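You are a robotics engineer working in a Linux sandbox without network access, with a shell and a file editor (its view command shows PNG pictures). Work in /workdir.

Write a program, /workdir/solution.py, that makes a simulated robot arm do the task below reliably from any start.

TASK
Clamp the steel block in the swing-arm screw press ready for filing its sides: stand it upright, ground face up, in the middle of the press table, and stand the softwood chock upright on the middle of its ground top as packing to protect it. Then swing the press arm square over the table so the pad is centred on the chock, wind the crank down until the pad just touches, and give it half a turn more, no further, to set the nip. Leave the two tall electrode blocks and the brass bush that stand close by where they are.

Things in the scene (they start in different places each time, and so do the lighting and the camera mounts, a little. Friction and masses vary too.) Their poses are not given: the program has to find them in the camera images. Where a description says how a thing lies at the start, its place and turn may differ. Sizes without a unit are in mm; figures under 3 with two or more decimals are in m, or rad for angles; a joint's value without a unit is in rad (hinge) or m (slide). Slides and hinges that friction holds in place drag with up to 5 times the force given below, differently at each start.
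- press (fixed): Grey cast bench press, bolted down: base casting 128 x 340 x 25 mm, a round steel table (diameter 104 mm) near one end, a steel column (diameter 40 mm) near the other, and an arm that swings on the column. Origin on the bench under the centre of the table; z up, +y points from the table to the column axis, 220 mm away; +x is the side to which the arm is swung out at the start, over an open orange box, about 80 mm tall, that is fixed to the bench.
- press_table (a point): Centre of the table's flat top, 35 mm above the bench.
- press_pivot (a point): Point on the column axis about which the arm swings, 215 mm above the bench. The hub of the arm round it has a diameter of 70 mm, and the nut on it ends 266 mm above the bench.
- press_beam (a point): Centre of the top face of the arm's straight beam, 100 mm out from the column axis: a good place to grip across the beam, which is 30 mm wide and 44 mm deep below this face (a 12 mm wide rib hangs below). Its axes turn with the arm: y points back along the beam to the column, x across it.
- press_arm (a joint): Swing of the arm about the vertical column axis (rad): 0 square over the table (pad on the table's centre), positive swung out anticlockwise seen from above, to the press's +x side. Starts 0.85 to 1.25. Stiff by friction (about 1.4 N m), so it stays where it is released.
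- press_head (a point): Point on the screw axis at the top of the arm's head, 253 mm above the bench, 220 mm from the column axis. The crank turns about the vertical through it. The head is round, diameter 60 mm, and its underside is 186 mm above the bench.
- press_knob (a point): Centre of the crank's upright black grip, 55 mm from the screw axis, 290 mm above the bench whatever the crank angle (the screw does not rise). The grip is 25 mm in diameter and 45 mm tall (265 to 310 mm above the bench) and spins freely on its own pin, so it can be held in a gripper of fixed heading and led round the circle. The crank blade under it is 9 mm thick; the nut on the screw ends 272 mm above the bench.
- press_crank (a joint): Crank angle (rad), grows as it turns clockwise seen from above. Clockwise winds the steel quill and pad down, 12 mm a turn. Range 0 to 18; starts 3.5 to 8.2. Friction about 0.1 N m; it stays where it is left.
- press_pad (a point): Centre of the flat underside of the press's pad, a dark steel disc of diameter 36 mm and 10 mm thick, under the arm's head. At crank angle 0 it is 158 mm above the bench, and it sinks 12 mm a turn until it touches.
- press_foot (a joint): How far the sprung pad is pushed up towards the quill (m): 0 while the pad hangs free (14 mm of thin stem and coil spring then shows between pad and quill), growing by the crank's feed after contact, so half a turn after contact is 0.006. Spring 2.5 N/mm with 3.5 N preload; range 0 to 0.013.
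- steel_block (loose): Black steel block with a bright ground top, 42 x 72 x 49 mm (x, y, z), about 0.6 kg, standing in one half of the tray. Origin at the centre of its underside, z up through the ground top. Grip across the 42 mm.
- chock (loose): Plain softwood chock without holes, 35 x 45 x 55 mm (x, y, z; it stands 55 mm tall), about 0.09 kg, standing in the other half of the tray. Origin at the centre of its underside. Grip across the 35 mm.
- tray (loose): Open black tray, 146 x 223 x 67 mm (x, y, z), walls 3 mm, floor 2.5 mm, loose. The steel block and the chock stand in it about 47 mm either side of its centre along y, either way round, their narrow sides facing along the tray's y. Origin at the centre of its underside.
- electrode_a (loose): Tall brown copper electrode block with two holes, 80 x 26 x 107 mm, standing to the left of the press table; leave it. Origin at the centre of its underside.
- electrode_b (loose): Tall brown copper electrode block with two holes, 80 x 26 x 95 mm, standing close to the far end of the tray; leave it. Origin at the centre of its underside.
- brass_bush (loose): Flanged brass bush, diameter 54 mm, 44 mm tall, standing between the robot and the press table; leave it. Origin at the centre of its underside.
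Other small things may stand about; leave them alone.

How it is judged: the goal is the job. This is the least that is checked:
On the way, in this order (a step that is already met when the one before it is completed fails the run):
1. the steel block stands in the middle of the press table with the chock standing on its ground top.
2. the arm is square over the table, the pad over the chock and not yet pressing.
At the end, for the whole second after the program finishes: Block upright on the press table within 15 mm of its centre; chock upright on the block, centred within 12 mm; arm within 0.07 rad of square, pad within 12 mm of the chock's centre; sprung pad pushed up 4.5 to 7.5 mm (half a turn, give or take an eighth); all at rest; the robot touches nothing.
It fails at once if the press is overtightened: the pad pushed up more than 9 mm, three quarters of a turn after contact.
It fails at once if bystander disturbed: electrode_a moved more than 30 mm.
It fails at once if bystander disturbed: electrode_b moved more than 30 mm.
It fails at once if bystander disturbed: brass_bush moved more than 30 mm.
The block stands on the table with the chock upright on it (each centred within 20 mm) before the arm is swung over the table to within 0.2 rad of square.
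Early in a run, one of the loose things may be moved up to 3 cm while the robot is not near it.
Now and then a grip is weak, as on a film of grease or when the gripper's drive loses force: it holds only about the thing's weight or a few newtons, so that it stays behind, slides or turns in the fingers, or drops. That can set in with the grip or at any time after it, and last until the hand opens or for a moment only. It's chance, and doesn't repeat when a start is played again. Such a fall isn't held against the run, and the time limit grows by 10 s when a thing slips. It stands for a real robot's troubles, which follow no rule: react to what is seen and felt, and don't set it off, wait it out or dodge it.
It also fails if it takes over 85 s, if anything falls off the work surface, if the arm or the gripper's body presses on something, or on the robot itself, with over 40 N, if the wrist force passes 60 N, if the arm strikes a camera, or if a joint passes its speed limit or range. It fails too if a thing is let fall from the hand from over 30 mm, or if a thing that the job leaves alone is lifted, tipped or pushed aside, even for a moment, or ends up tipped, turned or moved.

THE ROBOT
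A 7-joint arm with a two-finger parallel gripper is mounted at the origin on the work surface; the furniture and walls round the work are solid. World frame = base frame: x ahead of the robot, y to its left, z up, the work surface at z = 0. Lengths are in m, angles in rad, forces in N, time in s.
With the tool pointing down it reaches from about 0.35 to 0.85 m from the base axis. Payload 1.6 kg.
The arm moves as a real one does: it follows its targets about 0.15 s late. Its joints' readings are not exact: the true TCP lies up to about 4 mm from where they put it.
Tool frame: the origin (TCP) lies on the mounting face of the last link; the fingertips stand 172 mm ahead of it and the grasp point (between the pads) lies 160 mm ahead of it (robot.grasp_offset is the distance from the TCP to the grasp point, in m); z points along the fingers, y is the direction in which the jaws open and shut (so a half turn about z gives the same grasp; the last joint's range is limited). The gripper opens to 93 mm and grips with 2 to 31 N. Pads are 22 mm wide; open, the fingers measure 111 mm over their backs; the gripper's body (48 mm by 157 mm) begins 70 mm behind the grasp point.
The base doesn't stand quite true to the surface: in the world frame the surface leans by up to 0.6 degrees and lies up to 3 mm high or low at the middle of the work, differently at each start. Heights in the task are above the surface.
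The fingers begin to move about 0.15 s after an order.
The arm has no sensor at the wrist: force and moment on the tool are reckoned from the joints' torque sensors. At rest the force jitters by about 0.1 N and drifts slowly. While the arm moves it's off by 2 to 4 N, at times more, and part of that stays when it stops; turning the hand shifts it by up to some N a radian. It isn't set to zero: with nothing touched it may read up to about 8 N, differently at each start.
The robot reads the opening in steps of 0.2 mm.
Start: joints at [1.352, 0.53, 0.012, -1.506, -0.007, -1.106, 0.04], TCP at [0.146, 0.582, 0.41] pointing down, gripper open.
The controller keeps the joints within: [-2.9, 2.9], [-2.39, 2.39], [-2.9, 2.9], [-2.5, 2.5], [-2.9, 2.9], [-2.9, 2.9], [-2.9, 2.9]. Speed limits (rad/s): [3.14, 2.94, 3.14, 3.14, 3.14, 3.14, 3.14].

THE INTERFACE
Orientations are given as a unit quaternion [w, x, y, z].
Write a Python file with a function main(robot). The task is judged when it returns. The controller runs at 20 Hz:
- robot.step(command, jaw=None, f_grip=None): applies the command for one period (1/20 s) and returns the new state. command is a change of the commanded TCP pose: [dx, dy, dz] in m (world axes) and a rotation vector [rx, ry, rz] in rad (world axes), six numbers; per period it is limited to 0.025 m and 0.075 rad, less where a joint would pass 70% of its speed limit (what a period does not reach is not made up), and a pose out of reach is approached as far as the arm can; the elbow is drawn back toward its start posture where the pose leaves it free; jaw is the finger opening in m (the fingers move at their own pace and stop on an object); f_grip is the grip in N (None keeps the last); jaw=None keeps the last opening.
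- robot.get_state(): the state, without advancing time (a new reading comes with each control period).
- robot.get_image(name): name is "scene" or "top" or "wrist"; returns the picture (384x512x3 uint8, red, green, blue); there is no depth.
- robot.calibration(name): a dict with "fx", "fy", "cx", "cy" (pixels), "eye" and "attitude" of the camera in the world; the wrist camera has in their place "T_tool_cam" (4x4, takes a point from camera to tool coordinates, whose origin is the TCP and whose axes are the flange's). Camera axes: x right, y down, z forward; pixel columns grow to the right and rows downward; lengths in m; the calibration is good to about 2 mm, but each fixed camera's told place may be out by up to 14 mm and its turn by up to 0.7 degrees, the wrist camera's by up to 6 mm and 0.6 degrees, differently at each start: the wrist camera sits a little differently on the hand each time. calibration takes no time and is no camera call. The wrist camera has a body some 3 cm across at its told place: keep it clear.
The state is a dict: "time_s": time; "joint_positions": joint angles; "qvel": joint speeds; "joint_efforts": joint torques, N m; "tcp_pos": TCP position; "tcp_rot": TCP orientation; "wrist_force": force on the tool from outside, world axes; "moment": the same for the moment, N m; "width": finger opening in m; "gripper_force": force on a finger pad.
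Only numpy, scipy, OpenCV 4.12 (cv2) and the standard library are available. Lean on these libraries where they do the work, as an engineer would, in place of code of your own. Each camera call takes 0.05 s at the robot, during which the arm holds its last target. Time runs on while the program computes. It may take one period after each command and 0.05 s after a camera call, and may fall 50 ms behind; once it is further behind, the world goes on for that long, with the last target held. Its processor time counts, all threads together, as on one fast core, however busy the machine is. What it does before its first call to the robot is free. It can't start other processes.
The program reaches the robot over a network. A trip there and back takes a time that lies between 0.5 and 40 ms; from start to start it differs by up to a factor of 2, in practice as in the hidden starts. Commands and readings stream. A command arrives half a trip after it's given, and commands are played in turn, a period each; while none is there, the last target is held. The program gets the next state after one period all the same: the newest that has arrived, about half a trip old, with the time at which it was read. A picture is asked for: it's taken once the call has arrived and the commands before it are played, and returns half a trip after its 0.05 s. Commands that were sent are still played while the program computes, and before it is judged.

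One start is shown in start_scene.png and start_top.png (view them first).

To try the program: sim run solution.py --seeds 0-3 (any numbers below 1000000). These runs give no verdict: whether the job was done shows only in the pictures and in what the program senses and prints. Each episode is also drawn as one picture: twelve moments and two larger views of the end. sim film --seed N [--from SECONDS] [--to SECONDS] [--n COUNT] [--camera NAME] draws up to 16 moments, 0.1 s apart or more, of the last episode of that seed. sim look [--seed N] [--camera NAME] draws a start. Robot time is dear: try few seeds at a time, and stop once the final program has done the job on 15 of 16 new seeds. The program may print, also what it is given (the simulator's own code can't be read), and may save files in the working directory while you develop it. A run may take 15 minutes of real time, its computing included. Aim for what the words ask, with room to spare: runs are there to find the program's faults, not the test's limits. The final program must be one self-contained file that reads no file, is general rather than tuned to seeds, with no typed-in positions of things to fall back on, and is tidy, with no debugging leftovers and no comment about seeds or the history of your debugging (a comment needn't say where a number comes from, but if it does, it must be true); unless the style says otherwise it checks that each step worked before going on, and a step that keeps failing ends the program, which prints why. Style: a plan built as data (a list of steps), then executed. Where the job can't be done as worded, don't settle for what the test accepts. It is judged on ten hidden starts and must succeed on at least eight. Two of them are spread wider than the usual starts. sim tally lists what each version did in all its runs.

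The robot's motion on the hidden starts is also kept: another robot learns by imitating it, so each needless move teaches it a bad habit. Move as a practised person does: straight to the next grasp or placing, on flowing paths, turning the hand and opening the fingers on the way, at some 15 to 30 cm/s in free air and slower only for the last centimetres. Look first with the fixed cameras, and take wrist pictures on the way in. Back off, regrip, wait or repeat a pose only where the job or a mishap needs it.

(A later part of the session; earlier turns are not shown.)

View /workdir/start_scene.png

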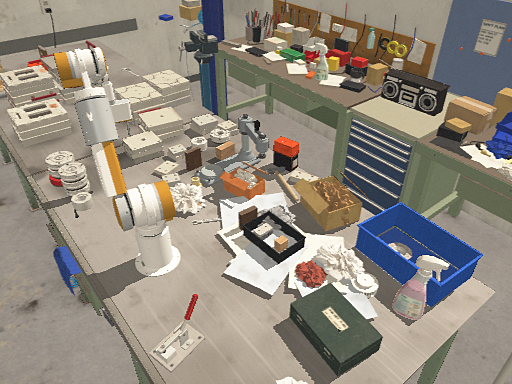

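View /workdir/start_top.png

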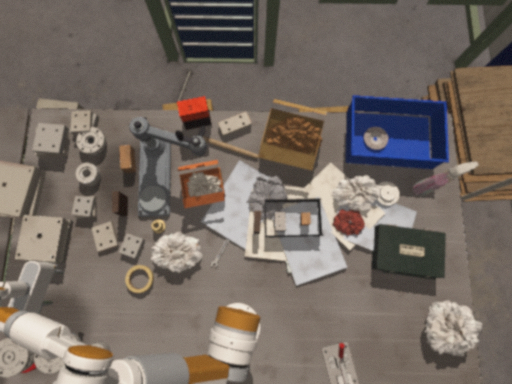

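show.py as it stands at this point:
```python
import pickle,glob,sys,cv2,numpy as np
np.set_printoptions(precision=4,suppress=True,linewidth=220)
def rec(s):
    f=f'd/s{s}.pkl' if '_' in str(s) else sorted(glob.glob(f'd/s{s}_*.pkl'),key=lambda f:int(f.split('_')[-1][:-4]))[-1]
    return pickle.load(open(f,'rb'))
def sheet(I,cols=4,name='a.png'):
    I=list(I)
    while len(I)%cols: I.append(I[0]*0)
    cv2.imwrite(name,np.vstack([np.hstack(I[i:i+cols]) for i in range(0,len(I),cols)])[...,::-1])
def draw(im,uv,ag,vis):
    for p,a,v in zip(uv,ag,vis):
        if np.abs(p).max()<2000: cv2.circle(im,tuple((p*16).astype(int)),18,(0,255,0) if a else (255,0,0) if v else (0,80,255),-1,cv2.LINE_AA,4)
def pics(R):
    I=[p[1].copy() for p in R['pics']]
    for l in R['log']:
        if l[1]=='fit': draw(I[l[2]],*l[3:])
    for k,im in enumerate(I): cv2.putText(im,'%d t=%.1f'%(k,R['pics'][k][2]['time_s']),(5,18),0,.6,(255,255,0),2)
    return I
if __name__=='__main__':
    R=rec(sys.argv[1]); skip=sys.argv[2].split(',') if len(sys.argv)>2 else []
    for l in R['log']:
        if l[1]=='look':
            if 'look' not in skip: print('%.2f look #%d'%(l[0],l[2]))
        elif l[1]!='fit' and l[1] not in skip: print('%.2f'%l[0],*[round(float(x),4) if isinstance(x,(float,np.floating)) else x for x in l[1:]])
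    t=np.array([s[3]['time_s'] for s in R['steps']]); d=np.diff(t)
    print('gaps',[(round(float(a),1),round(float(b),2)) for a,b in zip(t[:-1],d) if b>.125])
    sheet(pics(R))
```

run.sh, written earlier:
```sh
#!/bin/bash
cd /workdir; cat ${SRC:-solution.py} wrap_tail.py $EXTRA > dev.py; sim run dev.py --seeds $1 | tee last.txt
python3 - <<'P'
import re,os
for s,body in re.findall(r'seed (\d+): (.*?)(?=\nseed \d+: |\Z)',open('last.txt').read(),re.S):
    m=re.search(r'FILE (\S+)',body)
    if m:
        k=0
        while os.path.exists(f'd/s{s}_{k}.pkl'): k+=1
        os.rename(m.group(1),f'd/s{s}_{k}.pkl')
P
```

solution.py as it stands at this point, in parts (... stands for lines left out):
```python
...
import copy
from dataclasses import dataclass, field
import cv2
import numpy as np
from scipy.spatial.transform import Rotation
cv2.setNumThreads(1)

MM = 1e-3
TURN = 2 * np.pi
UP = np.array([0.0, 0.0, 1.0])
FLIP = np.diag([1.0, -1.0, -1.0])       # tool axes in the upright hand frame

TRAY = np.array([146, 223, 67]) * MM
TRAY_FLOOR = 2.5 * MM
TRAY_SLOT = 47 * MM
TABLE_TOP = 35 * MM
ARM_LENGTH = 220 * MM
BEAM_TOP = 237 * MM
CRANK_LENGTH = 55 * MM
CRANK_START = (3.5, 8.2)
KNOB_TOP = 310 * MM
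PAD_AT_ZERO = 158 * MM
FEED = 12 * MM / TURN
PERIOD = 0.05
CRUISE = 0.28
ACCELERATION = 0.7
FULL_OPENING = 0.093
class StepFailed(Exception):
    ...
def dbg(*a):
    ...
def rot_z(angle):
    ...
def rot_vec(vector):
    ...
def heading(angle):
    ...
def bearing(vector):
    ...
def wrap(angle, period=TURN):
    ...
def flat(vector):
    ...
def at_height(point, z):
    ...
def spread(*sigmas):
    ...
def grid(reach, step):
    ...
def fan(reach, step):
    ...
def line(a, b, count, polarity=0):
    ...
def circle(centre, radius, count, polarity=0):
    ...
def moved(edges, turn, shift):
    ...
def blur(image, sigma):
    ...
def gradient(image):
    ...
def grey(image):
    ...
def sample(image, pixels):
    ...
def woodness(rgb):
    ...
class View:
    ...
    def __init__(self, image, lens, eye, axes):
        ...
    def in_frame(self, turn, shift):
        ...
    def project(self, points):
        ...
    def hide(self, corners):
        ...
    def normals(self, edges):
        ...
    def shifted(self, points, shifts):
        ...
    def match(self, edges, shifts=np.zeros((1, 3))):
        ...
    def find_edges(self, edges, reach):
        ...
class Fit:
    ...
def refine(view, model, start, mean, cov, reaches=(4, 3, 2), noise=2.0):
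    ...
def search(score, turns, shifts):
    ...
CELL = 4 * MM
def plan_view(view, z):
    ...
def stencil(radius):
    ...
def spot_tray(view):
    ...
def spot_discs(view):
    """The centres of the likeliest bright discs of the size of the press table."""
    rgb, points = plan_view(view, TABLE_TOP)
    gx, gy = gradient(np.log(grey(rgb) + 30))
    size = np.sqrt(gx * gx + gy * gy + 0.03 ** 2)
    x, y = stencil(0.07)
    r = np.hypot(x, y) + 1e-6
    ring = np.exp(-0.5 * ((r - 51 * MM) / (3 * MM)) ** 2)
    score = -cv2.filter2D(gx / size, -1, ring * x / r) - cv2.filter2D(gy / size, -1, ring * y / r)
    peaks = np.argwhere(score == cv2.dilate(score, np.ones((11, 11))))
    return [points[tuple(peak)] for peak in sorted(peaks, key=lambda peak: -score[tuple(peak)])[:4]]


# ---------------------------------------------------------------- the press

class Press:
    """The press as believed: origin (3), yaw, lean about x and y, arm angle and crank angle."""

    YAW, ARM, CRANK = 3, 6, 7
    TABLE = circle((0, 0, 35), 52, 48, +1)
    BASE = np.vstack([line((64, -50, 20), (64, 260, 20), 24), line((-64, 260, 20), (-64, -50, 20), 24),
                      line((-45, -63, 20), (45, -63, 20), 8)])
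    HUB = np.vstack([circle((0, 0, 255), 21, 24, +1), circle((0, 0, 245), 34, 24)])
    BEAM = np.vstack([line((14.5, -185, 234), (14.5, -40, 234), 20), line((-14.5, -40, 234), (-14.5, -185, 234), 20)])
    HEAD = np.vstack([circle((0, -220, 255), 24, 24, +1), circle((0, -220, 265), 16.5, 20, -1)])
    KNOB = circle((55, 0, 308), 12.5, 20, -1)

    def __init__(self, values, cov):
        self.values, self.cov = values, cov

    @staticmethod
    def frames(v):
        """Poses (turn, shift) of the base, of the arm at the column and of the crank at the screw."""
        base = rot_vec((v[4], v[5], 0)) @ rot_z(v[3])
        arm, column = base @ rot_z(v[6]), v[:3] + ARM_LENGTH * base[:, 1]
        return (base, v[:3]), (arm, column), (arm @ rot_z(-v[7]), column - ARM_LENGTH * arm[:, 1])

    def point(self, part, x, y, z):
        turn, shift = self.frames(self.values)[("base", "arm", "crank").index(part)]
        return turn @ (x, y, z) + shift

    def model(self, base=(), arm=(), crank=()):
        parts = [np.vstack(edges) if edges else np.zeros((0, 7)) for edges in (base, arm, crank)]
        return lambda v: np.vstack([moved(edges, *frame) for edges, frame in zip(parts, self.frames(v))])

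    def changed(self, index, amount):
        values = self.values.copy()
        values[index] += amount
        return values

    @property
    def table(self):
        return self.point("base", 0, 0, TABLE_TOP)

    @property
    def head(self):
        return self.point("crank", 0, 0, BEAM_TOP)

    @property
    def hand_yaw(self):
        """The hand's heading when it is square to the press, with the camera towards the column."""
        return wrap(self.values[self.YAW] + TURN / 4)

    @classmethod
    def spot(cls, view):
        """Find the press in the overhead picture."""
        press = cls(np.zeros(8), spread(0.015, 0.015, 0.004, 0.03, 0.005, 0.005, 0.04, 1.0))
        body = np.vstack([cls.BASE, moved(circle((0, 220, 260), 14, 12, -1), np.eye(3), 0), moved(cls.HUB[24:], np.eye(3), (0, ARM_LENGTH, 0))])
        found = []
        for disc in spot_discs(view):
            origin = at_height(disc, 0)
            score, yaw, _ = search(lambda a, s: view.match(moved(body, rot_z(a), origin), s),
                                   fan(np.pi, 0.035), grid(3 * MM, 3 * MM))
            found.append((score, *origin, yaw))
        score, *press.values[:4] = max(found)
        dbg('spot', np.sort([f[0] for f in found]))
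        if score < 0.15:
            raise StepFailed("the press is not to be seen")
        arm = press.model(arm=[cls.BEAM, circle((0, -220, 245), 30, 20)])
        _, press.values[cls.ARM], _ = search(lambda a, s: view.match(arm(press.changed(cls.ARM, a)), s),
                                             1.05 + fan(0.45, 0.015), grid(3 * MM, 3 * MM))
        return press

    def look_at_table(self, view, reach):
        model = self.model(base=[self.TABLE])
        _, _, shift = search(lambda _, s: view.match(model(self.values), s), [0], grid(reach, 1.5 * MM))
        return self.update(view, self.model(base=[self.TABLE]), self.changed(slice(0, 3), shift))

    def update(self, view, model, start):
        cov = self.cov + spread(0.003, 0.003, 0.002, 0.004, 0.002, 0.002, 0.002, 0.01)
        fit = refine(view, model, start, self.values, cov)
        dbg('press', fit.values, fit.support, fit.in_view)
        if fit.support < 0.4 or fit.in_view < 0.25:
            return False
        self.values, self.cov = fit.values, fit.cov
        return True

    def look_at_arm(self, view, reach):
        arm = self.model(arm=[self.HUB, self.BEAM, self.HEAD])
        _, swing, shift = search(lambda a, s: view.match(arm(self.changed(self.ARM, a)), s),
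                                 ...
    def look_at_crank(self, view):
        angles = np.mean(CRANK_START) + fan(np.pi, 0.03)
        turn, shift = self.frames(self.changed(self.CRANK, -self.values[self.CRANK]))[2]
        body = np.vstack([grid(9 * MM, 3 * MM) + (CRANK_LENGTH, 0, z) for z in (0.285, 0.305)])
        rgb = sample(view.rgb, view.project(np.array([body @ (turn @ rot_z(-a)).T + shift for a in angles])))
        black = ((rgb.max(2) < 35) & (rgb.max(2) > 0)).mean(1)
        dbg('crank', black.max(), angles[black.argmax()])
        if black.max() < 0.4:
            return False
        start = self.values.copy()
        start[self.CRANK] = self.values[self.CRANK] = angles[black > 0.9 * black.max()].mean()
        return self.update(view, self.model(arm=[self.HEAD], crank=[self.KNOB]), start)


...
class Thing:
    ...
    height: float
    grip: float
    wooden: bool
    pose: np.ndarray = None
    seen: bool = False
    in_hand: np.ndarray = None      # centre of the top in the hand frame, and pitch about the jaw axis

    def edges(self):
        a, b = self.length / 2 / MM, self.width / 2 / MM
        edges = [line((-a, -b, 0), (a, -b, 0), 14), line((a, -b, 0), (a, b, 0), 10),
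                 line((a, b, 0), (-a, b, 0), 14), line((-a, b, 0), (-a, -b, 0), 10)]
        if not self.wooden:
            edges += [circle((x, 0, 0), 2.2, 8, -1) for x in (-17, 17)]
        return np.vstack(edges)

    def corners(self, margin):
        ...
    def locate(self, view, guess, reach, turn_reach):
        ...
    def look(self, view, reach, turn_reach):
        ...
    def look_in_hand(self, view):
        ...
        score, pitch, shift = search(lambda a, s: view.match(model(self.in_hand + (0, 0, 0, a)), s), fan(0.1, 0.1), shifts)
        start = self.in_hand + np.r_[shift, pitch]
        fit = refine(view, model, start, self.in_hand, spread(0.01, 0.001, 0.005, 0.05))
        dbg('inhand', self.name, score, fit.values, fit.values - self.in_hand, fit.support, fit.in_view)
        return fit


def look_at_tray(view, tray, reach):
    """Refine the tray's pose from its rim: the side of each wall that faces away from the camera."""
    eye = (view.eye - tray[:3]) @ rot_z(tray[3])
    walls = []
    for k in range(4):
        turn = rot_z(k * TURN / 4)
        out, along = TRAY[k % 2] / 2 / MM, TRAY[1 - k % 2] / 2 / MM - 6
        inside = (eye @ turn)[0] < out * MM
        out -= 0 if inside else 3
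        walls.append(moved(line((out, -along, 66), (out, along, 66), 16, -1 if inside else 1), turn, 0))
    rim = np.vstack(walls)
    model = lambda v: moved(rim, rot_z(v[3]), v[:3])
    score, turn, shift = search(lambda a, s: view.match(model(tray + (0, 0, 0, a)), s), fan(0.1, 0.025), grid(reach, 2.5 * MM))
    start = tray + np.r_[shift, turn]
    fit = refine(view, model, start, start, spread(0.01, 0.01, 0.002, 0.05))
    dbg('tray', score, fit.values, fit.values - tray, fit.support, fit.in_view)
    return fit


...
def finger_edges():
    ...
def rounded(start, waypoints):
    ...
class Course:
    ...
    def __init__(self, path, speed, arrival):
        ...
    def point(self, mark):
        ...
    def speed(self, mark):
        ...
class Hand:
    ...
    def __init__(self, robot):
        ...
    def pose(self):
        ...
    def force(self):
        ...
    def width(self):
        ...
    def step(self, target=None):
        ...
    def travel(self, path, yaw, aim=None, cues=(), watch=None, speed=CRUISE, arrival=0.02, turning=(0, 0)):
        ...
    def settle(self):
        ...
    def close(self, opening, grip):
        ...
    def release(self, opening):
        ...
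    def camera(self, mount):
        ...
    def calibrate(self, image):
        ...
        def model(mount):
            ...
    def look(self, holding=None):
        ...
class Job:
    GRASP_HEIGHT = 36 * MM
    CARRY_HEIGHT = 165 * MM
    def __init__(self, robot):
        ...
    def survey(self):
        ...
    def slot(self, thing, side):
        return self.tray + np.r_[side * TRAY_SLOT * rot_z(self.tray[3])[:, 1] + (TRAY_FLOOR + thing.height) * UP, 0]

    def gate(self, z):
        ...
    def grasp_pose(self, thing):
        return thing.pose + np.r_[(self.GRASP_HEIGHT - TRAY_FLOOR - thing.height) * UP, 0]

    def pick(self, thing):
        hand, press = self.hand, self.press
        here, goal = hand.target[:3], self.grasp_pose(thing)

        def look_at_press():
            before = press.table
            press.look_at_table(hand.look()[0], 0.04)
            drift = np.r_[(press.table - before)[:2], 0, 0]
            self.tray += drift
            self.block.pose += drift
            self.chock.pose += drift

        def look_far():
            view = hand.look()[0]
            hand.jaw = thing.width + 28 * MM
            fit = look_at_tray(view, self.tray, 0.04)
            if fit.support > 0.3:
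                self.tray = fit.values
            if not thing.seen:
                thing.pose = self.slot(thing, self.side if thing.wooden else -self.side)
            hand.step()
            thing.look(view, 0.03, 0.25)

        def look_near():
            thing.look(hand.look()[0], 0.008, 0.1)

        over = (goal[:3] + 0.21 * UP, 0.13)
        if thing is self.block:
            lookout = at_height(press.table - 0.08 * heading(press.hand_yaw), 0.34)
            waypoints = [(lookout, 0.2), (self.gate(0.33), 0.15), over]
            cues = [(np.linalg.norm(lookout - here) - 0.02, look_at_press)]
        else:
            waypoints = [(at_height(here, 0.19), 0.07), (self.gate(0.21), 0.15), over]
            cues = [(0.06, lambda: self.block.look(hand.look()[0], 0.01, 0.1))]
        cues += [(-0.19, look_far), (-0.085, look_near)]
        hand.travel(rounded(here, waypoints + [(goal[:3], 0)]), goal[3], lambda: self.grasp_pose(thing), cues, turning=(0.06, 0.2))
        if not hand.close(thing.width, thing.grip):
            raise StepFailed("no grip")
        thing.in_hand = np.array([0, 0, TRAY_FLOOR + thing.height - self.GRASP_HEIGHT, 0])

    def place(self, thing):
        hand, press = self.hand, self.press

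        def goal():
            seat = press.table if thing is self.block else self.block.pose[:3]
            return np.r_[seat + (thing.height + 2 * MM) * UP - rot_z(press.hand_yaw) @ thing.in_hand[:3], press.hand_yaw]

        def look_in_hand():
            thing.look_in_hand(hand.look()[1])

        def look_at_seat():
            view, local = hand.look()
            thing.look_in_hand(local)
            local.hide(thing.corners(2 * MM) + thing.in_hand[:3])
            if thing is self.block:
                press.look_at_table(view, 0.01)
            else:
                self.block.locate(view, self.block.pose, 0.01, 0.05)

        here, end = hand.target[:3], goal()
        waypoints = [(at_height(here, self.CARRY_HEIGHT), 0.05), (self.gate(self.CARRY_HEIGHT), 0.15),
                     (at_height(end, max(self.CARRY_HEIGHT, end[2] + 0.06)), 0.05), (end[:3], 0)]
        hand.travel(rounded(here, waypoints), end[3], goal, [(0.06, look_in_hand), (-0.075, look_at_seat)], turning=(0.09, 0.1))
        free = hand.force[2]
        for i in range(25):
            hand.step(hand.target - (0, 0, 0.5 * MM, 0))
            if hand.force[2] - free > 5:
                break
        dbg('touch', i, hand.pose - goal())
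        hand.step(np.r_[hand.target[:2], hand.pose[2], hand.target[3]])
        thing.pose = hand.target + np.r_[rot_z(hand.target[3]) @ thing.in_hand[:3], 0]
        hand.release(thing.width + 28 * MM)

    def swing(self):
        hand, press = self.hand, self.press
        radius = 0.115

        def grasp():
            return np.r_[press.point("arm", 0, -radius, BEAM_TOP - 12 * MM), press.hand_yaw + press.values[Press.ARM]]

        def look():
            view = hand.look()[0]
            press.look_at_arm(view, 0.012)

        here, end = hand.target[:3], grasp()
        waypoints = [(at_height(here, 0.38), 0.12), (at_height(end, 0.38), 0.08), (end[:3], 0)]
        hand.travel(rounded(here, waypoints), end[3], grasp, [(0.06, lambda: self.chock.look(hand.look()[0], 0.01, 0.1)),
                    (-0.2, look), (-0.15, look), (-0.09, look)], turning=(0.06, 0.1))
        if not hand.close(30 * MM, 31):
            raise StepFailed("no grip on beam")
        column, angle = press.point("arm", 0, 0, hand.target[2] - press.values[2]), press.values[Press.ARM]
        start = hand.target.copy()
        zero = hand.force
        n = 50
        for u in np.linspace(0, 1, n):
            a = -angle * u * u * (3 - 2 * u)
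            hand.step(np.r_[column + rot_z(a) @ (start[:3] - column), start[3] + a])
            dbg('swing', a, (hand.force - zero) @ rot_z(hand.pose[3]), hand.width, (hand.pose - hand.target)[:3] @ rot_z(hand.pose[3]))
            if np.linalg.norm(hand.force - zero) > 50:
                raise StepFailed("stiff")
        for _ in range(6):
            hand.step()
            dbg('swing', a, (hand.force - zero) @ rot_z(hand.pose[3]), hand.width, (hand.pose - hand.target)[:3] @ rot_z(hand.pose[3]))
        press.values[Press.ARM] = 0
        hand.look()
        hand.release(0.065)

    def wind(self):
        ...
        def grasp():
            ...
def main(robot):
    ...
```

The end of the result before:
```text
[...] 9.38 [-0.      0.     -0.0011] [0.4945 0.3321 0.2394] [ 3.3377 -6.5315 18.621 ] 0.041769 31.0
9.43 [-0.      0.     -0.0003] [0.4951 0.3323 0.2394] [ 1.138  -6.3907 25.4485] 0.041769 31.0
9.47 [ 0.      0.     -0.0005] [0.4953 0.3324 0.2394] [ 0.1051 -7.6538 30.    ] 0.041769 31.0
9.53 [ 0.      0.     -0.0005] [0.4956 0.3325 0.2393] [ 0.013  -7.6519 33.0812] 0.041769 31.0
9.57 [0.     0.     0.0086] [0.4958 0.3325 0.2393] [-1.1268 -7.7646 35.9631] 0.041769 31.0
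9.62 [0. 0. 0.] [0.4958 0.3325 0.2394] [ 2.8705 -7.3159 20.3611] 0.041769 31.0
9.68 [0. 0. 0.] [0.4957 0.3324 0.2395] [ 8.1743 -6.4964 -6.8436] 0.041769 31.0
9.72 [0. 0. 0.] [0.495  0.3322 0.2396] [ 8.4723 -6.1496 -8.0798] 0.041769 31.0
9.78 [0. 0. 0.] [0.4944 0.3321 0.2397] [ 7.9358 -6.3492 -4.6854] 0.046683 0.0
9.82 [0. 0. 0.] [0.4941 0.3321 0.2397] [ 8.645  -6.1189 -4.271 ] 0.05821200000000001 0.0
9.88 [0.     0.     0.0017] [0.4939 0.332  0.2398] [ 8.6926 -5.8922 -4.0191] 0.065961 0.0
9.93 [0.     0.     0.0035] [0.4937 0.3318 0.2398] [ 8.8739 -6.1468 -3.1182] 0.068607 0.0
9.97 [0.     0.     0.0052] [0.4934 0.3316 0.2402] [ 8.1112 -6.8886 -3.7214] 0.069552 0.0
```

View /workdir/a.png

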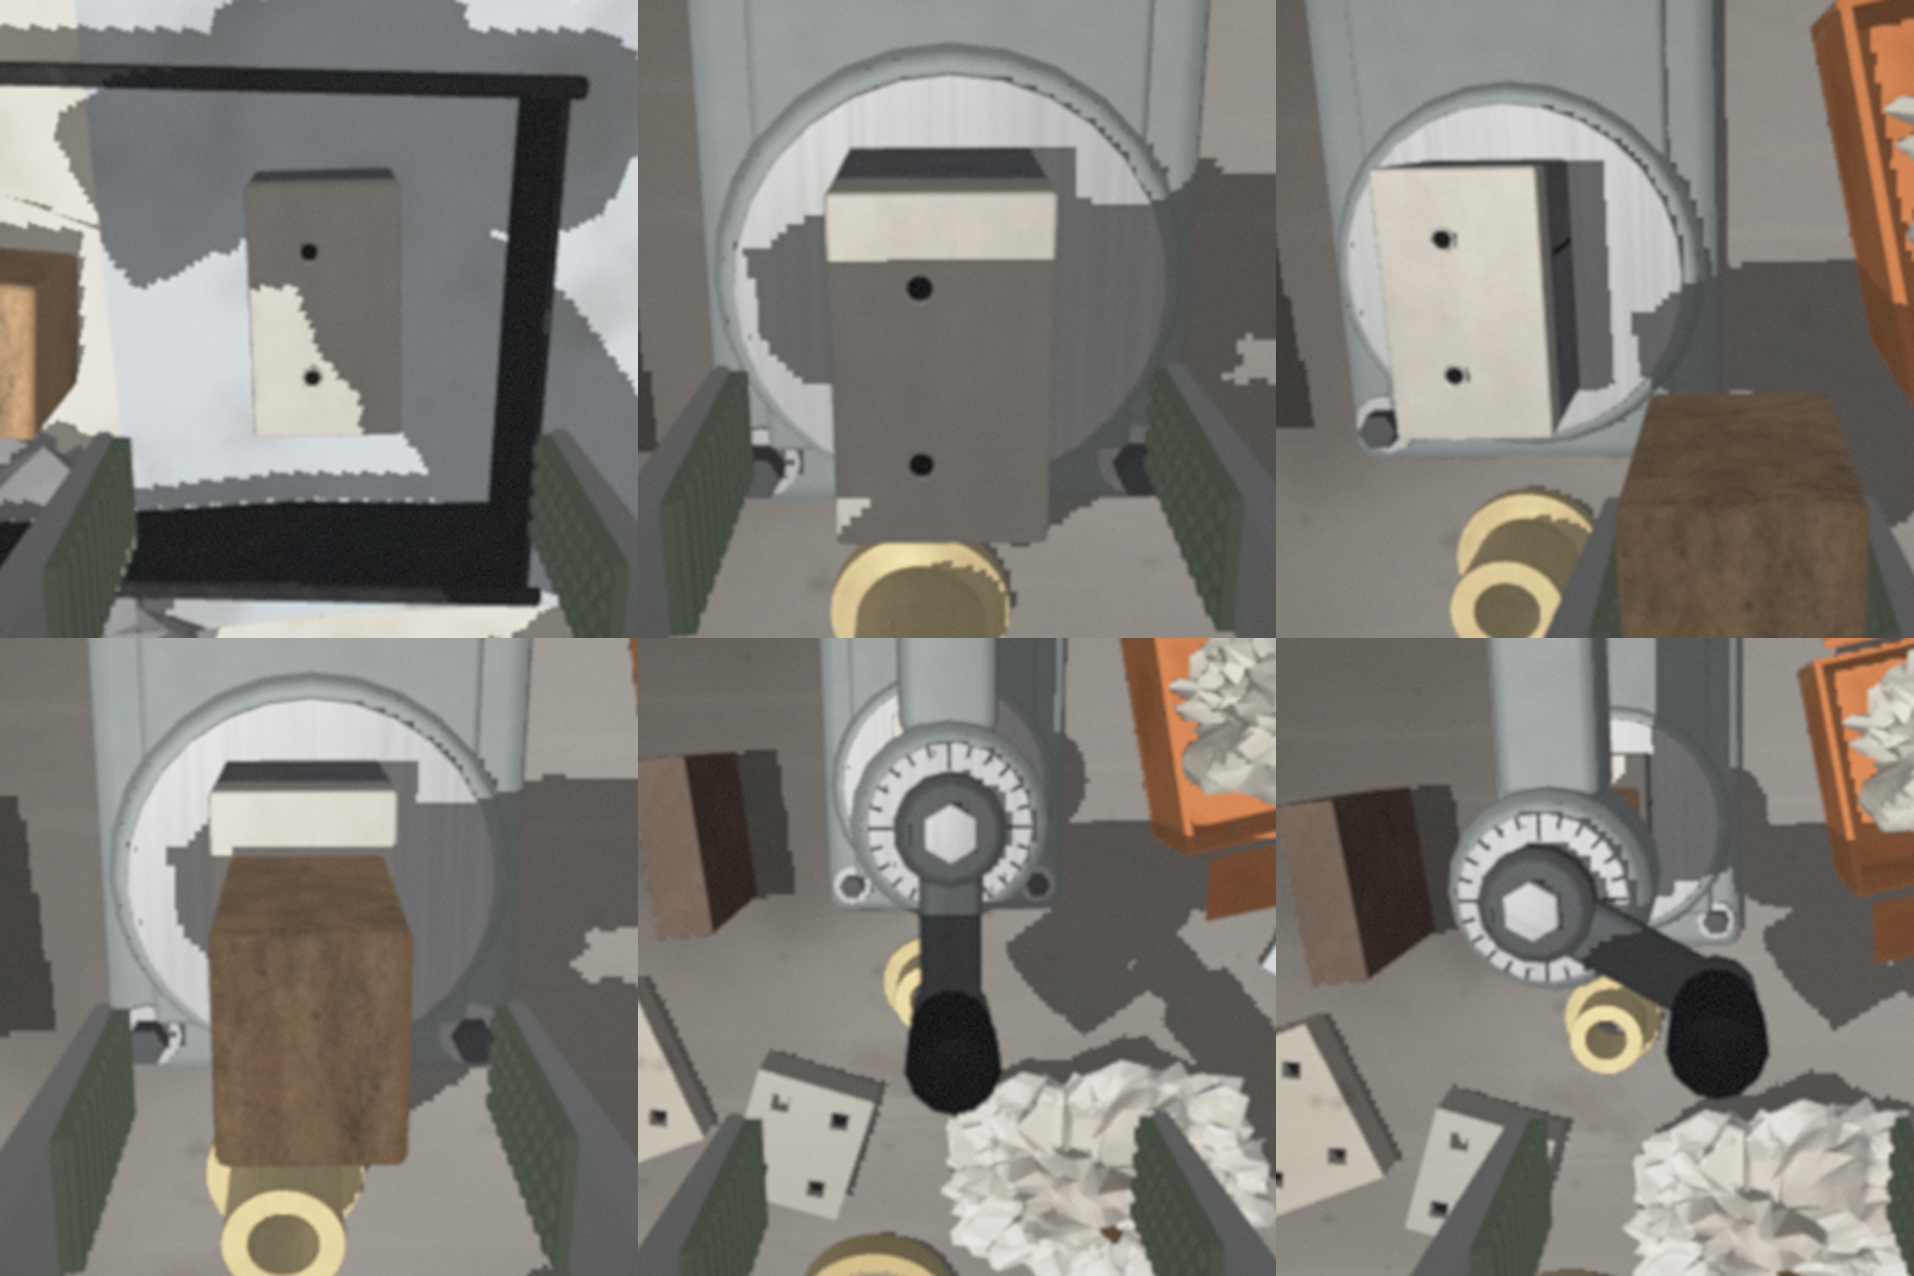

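```bash
cd /workdir; python3 - <<'E'
s=open('solution.py').read()
a=s.index('    def edges(self):'); b=s.index('def look_at_tray')
new='''    @staticmethod
    def turn(pose):
        return rot_z(pose[3]) @ rot_vec((0, pose[4], 0))

    def edges(self, pose, eye):
        """The edges that show from the eye, in the thing's own frame."""
        eye = (eye - pose[:3]) @ self.turn(pose) / MM
        half, height = np.array([self.length, self.width]) / 2 / MM, self.height / MM
        turns = [rot_z(k * TURN / 4) for k in range(4)]
        shows = [(eye @ turn)[0] - half[k % 2] > 0.05 * eye[2] for k, turn in enumerate(turns)]
        edges, metal = [], int(not self.wooden)
        for k, turn in enumerate(turns):
            out, along = half[k % 2], half[1 - k % 2]
            count = 14 if k % 2 else 10
            face = [line((out, 2 - along, 0), (out, along - 2, 0), count, metal * shows[k])]
            if shows[k]:
                face.append(line((out, 2 - along, 1 - height), (out, along - 2, 1 - height), count // 2, -metal))
                if not shows[k - 1]:
                    face.append(line((out, -along, -4), (out, -along, 4 - height), 3, -metal))
                if not shows[k - 3]:
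                    face.append(line((out, along, 4 - height), (out, along, -4), 3, -metal))
            edges.append(moved(np.vstack(face), turn, 0))
        if metal:
            edges += [circle((x, 3.3, 0), 2.2, 6, -1) for x in (-16.5, 16.5)]
        return np.vstack(edges)

    def corners(self, margin):
        signs = np.array([(x, y, z) for x in (-1, 1) for y in (-1, 1) for z in (-1, 1)])
        return signs * (np.array([self.length, self.width, self.height]) / 2 + margin) - UP * self.height / 2

    def locate(self, view, guesses, shifts, sigmas):
        """Fit the thing, starting from the best of the guessed poses under the best of the shifts."""
        def score(pose, shifts):
            turn = self.turn(pose)
            total = view.match(moved(self.edges(pose, view.eye), turn, pose[:3]), shifts)
            if self.wooden:
                top = grid(1, 0.5) * (self.length, self.width, 0) * 0.4 @ turn.T + pose[:3]
                total += 0.5 * (sample(wood, view.shifted(top, shifts)).mean(1) - 1)
            return total

        wood = woodness(view.rgb) if self.wooden else None
        best, pose, shift = search(score, guesses, shifts)
        start = pose + np.r_[shift, 0, 0]
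        edges = self.edges(start, view.eye)
        fit = refine(view, lambda v: moved(edges, self.turn(v), v[:3]), start, start, spread(*sigmas))
        dbg('thing', self.name, best, fit.values, fit.values - guesses[len(guesses) // 4 * (1 if len(guesses) % 2 == 0 else 2)], fit.support, fit.in_view)
        return fit

    def look(self, view, reach, turn_reach):
        turns = fan(turn_reach, 0.05)
        if not self.seen and not self.wooden:
            turns = np.r_[turns, turns + np.pi]
        fit = self.locate(view, [self.pose + (0, 0, 0, a, 0) for a in turns], grid(reach, 1.5 * MM), (0.01, 0.01, 0.003, 0.1, 0.003))
        if fit.support > 0.5:
            self.pose, self.seen = fit.values, True
        return fit.support > 0.5

    def look_in_hand(self, view):
        shifts = np.array([(x, 0, z) for x in fan(0.02, 1 * MM) for z in np.arange(-0.024, 0.007, 0.002)])
        fit = self.locate(view, [self.in_hand + (0, 0, 0, 0, a) for a in fan(0.1, 0.1)], shifts, (0.01, 0.001, 0.005, 0.005, 0.05))
        if fit.support > 0.5:
            self.in_hand = fit.values


'''
s=s[:a]+new+s[b:]
s=s.replace("TRAY = np.array([146, 223, 67])","TRAY = np.array([146, 214, 67])")
s=s.replace("(TRAY_FLOOR + thing.height) * UP, 0]","(TRAY_FLOOR + thing.height) * UP, 0]").replace("return self.tray + np.r_[side","return np.r_[self.tray, 0] + np.r_[side").replace("(TRAY_FLOOR + thing.height) * UP, 0]","(TRAY_FLOOR + thing.height) * UP, 0, 0]")
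s=s.replace("return thing.pose + np.r_[(self.GRASP_HEIGHT - TRAY_FLOOR - thing.height) * UP, 0]","return np.r_[thing.pose[:3] + (self.GRASP_HEIGHT - TRAY_FLOOR - thing.height) * UP, self.tray[3] + wrap(thing.pose[3] - self.tray[3], np.pi)]")
s=s.replace("self.block.pose += drift","self.block.pose[:4] += drift").replace("self.chock.pose += drift","self.chock.pose[:4] += drift")
s=s.replace("self.GRASP_HEIGHT, 0])","self.GRASP_HEIGHT, wrap(thing.pose[3] - hand.target[3]), 0])")
s=s.replace("self.block.locate(view, self.block.pose, 0.01, 0.05)","self.block.look(view, 0.01, 0.05)")
s=s.replace("thing.pose = hand.target + np.r_[rot_z(hand.target[3]) @ thing.in_hand[:3], 0]","thing.pose = np.r_[hand.target + np.r_[rot_z(hand.target[3]) @ thing.in_hand[:3], thing.in_hand[3]], 0]")
s=s.replace("(thing.height + 2 * MM) * UP","(thing.height + 3 * MM) * UP")
s=s.replace("""        free = hand.force[2]
""","""        free = hand.force[2]
        hand.settle()
""")
s=s.replace("hand.width, (hand.pose - hand.target)[:3] @ rot_z(hand.pose[3]))","hand.width, hand.state['moment'][2] - m0)").replace("        n = 50\n","        n = 50\n        m0 = hand.state['moment'][2]\n")
s=s.replace("press.values[Press.ARM] = 0\n","press.values[Press.ARM] = 0\n        press.cov[6, 6] += 0.02 ** 2\n")
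s=s.replace("""self.model(arm=[self.HEAD], crank=[self.KNOB]), start)""","""self.model(arm=[self.HEAD], crank=[self.knob_outline(view), self.BLADE]), start)

    def knob_outline(self, view):
        turn, shift = self.frames(self.values)[2]
        away = bearing((CRANK_LENGTH, 0, 0) - (view.eye - shift) @ turn)
        rim = circle((0, 0, 307), 12, 32, -1)
        return moved(rim[rim[:, 0] > -2 * MM], rot_z(away), (CRANK_LENGTH, 0, 0))""")
s=s.replace("    KNOB = circle((55, 0, 308), 12.5, 20, -1)","    BLADE = np.vstack([line((20, -8, 262), (40, -8, 262), 6, -1), line((40, 8, 262), (20, 8, 262), 6, -1)])")
open('solution.py','w').write(s)
E
cat > side.py <<'E'

def EXTRA(job):
    h=job.hand; r=h.robot; t=job.press.table; y=job.press.hand_yaw
    if h.pose[2]<0.33: return
    def go(p1,R1,T):
        s=r.get_state(); p0=np.array(s['tcp_pos']); R0=Rotation.from_quat(s['tcp_rot'],scalar_first=True); p=p0;R=R0
        w=(R1*R0.inv()).as_rotvec(); n=int(T*20)
        for i in range(1,n+5):
            u=min(1,i/n); u=u*u*(3-2*u); pn=p0+(p1-p0)*u; Rn=Rotation.from_rotvec(w*u)*R0
            r.r.step(np.r_[pn-p,(Rn*R.inv()).as_rotvec()],jaw=0.09); p=pn;R=Rn
    Rd=lambda yaw,tilt: Rotation.from_euler('z',yaw)*Rotation.from_euler('x',np.pi)*Rotation.from_euler('y',tilt)
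    d=heading(y+1.25)
    go(at_height(t-0.30*d,0.50),Rd(y+1.25,0.5),1.6)
    go(at_height(t-0.27*d,0.175),Rd(y+1.25,1.42),2.2)
    h.state=r.get_state(); h.look(); dbg('side',job.press.values)
E
EXTRA=side.py ./run.sh 1-4; python3 show.py 3 swing,wind
```

View /workdir/a.png

```text
seed 1: ran (43.1 s, 0.19 s of it while the program computed)
  peaks (forces smoothed over 0.04 s; joint_speed as a share of its limit): {'wrist_N': 23.84, 'joint_speed': 0.66}
  printed:
    FILE d/r_18352306.pkl end 37.4
seed 2: ran (43.02 s, 0.22 s of it while the program computed)
  peaks (forces smoothed over 0.04 s; joint_speed as a share of its limit): {'wrist_N': 12.24, 'joint_speed': 0.68}
  printed:
    FILE d/r_18366239.pkl end 37.3
seed 3: ran (43.88 s, 0.14 s of it while the program computed)
  peaks (forces smoothed over 0.04 s; joint_speed as a share of its limit): {'wrist_N': 12.22, 'joint_speed': 0.69}
  printed:
    FILE d/r_18343389.pkl end 38.2
seed 4: ran (33.78 s, 0.15 s of it while the program computed)
  peaks (forces smoothed over 0.04 s; joint_speed as a share of its limit): {'wrist_N': 9.12, 'joint_speed': 0.48}
  printed:
    stopped: no grip on knob
    FILE d/r_18320591.pkl end 32.4
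seed 1 drawn, picture: /workdir/pics/film_28_1.png
seed 2 drawn, picture: /workdir/pics/film_28_2.png
seed 3 drawn, picture: /workdir/pics/film_28_3.png
seed 4 drawn, picture: /workdir/pics/film_28_4.png
4 run
0.00 step survey
0.11 mount [-0.8636 -0.8051  1.4211  0.1145  1.7209  2.6696] 0.869
0.11 look #1
0.20 spot [0.2057 0.2544 0.3278 0.5472]
0.25 survey [ 0.454  0.316  0.    -1.47   0.     0.     1.155  0.   ] [ 0.514  -0.38    0.      0.2618] [np.float32(0.6261832), np.float32(0.0)]
0.25 step pick
1.76 mount [-0.825  -0.7999  1.2464  0.2531  1.725   2.7091] 0.9167
1.76 look #2
1.76 press [ 0.4522  0.3202 -0.0035 -1.47    0.0002  0.0001  1.155   0.    ] 0.9375 1.0
4.47 mount [-0.7983 -0.7916  1.2704  0.2583  1.6495  2.8301] 0.9167
4.47 look #3
4.47 tray 0.6397 [ 0.5122 -0.3733 -0.0028  0.2847] [ 0.      0.0024 -0.0028  0.0229] 0.7541 0.9531
4.52 thing block 0.2886 [ 0.5296 -0.4216  0.0484  3.6268  0.    ] [ 0.0042 -0.0031 -0.0004  3.342   0.    ] 0.3333 1.0
4.98 look #4
4.98 thing block 0.2849 [ 0.5197 -0.4205  0.0493  0.2909 -0.0001] [-0.0057 -0.0021  0.0006  0.0061 -0.0001] 0.3099 1.0
6.13 close 7 0.0418 31.0011
6.13 step place
6.59 look #5
6.59 thing block 0.306 [-0.0016 -0.0001  0.0126 -0.0003  0.0065] [-0.0016 -0.0001 -0.0029 -0.0003  0.1065] 0.6176 0.4789
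9.70 look #6
9.70 thing block 0.3508 [-0.0019  0.      0.0112 -0.0004  0.0002] [-0.0003  0.0001 -0.0014 -0.0001  0.0937] 0.7059 0.4789
9.70 press [ 0.4542  0.3253 -0.0023 -1.47    0.0004  0.0005  1.155   0.    ] 0.6207 0.6042
11.45 touch 15 [ 0.0002  0.0002 -0.0061 -0.0001]
11.75 step pick
12.22 look #7
12.22 thing block 0.5266 [0.4547 0.3256 0.0819 0.099  0.0003] [ 0.0005  0.0003  0.0033 -0.0014  0.0003] 0.831 1.0
14.73 look #8
14.73 tray 0.3949 [ 0.5123 -0.3745 -0.0034  0.281 ] [ 0.0001 -0.0012 -0.0006 -0.0038] 0.9302 0.6719
14.78 thing chock 0.6031 [ 0.5047 -0.3312  0.052   0.3561 -0.    ] [ 0.0055 -0.0019 -0.0021  0.1251 -0.    ] 0.6515 1.0
15.24 look #9
15.24 thing chock 0.6738 [ 0.5043 -0.3296  0.0505  0.349  -0.0001] [-0.0005  0.0017 -0.0015 -0.0071 -0.    ] 0.8305 1.0
16.39 close 7 0.035 24.9969
16.39 step place
16.85 look #10
16.85 thing chock 0.1715 [-0.0011 -0.      0.019   0.0001 -0.0095] [-0.0011 -0.     -0.0025  0.0001  0.0905] 0.7895 0.322
19.47 look #11
19.47 thing chock 0.1462 [-0.0011  0.      0.0187  0.0003 -0.0081] [ 0.      0.     -0.0004  0.0001  0.1014] 0.8421 0.322
19.47 thing block 0.6682 [0.455  0.3281 0.0801 0.0935 0.0003] [ 0.0003  0.0026 -0.0018  0.0445  0.0001] 0.6795 1.0
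21.32 touch 17 [ 0.0002  0.0002 -0.0069  0.    ]
21.62 step swing
22.07 look #12
22.07 thing chock 0.6407 [ 0.4564  0.3285  0.1341  0.0987 -0.0002] [ 0.0014  0.0004  0.003  -0.0023 -0.0002] 0.9322 1.0
23.18 look #13
23.18 press [ 0.4506  0.3225 -0.0033 -1.4944  0.0032 -0.0023  1.2195  0.    ] 0.6019 0.8182
23.44 look #14
23.44 press [ 0.451   0.3221 -0.0036 -1.4953  0.0028 -0.0021  1.2197  0.    ] 0.7746 0.5379
23.76 look #15
23.76 press [ 0.4516  0.3221 -0.0028 -1.4956  0.0027 -0.002   1.2194  0.    ] 0.7188 0.4848
24.96 close 8 0.0299 30.991
27.82 look #16
28.07 step wind
30.02 look #17
30.02 press [ 0.4517  0.3227 -0.0029 -1.495   0.003  -0.0024  0.0051  0.    ] 0.5429 0.5303
30.02 crank 0.1486 4.5
30.64 look #18
30.64 crank 0.5 4.62
30.64 press [ 0.4523  0.3214 -0.0049 -1.4953  0.003  -0.0046  0.0058  4.4865] 0.4932 1.0
32.34 close 8 0.0242 15.0001
38.21 look #19
42.58 look #22
42.58 side [ 0.4523  0.3214 -0.0049 -1.4953  0.003  -0.0046  0.0058 13.09  ]
gaps []
```

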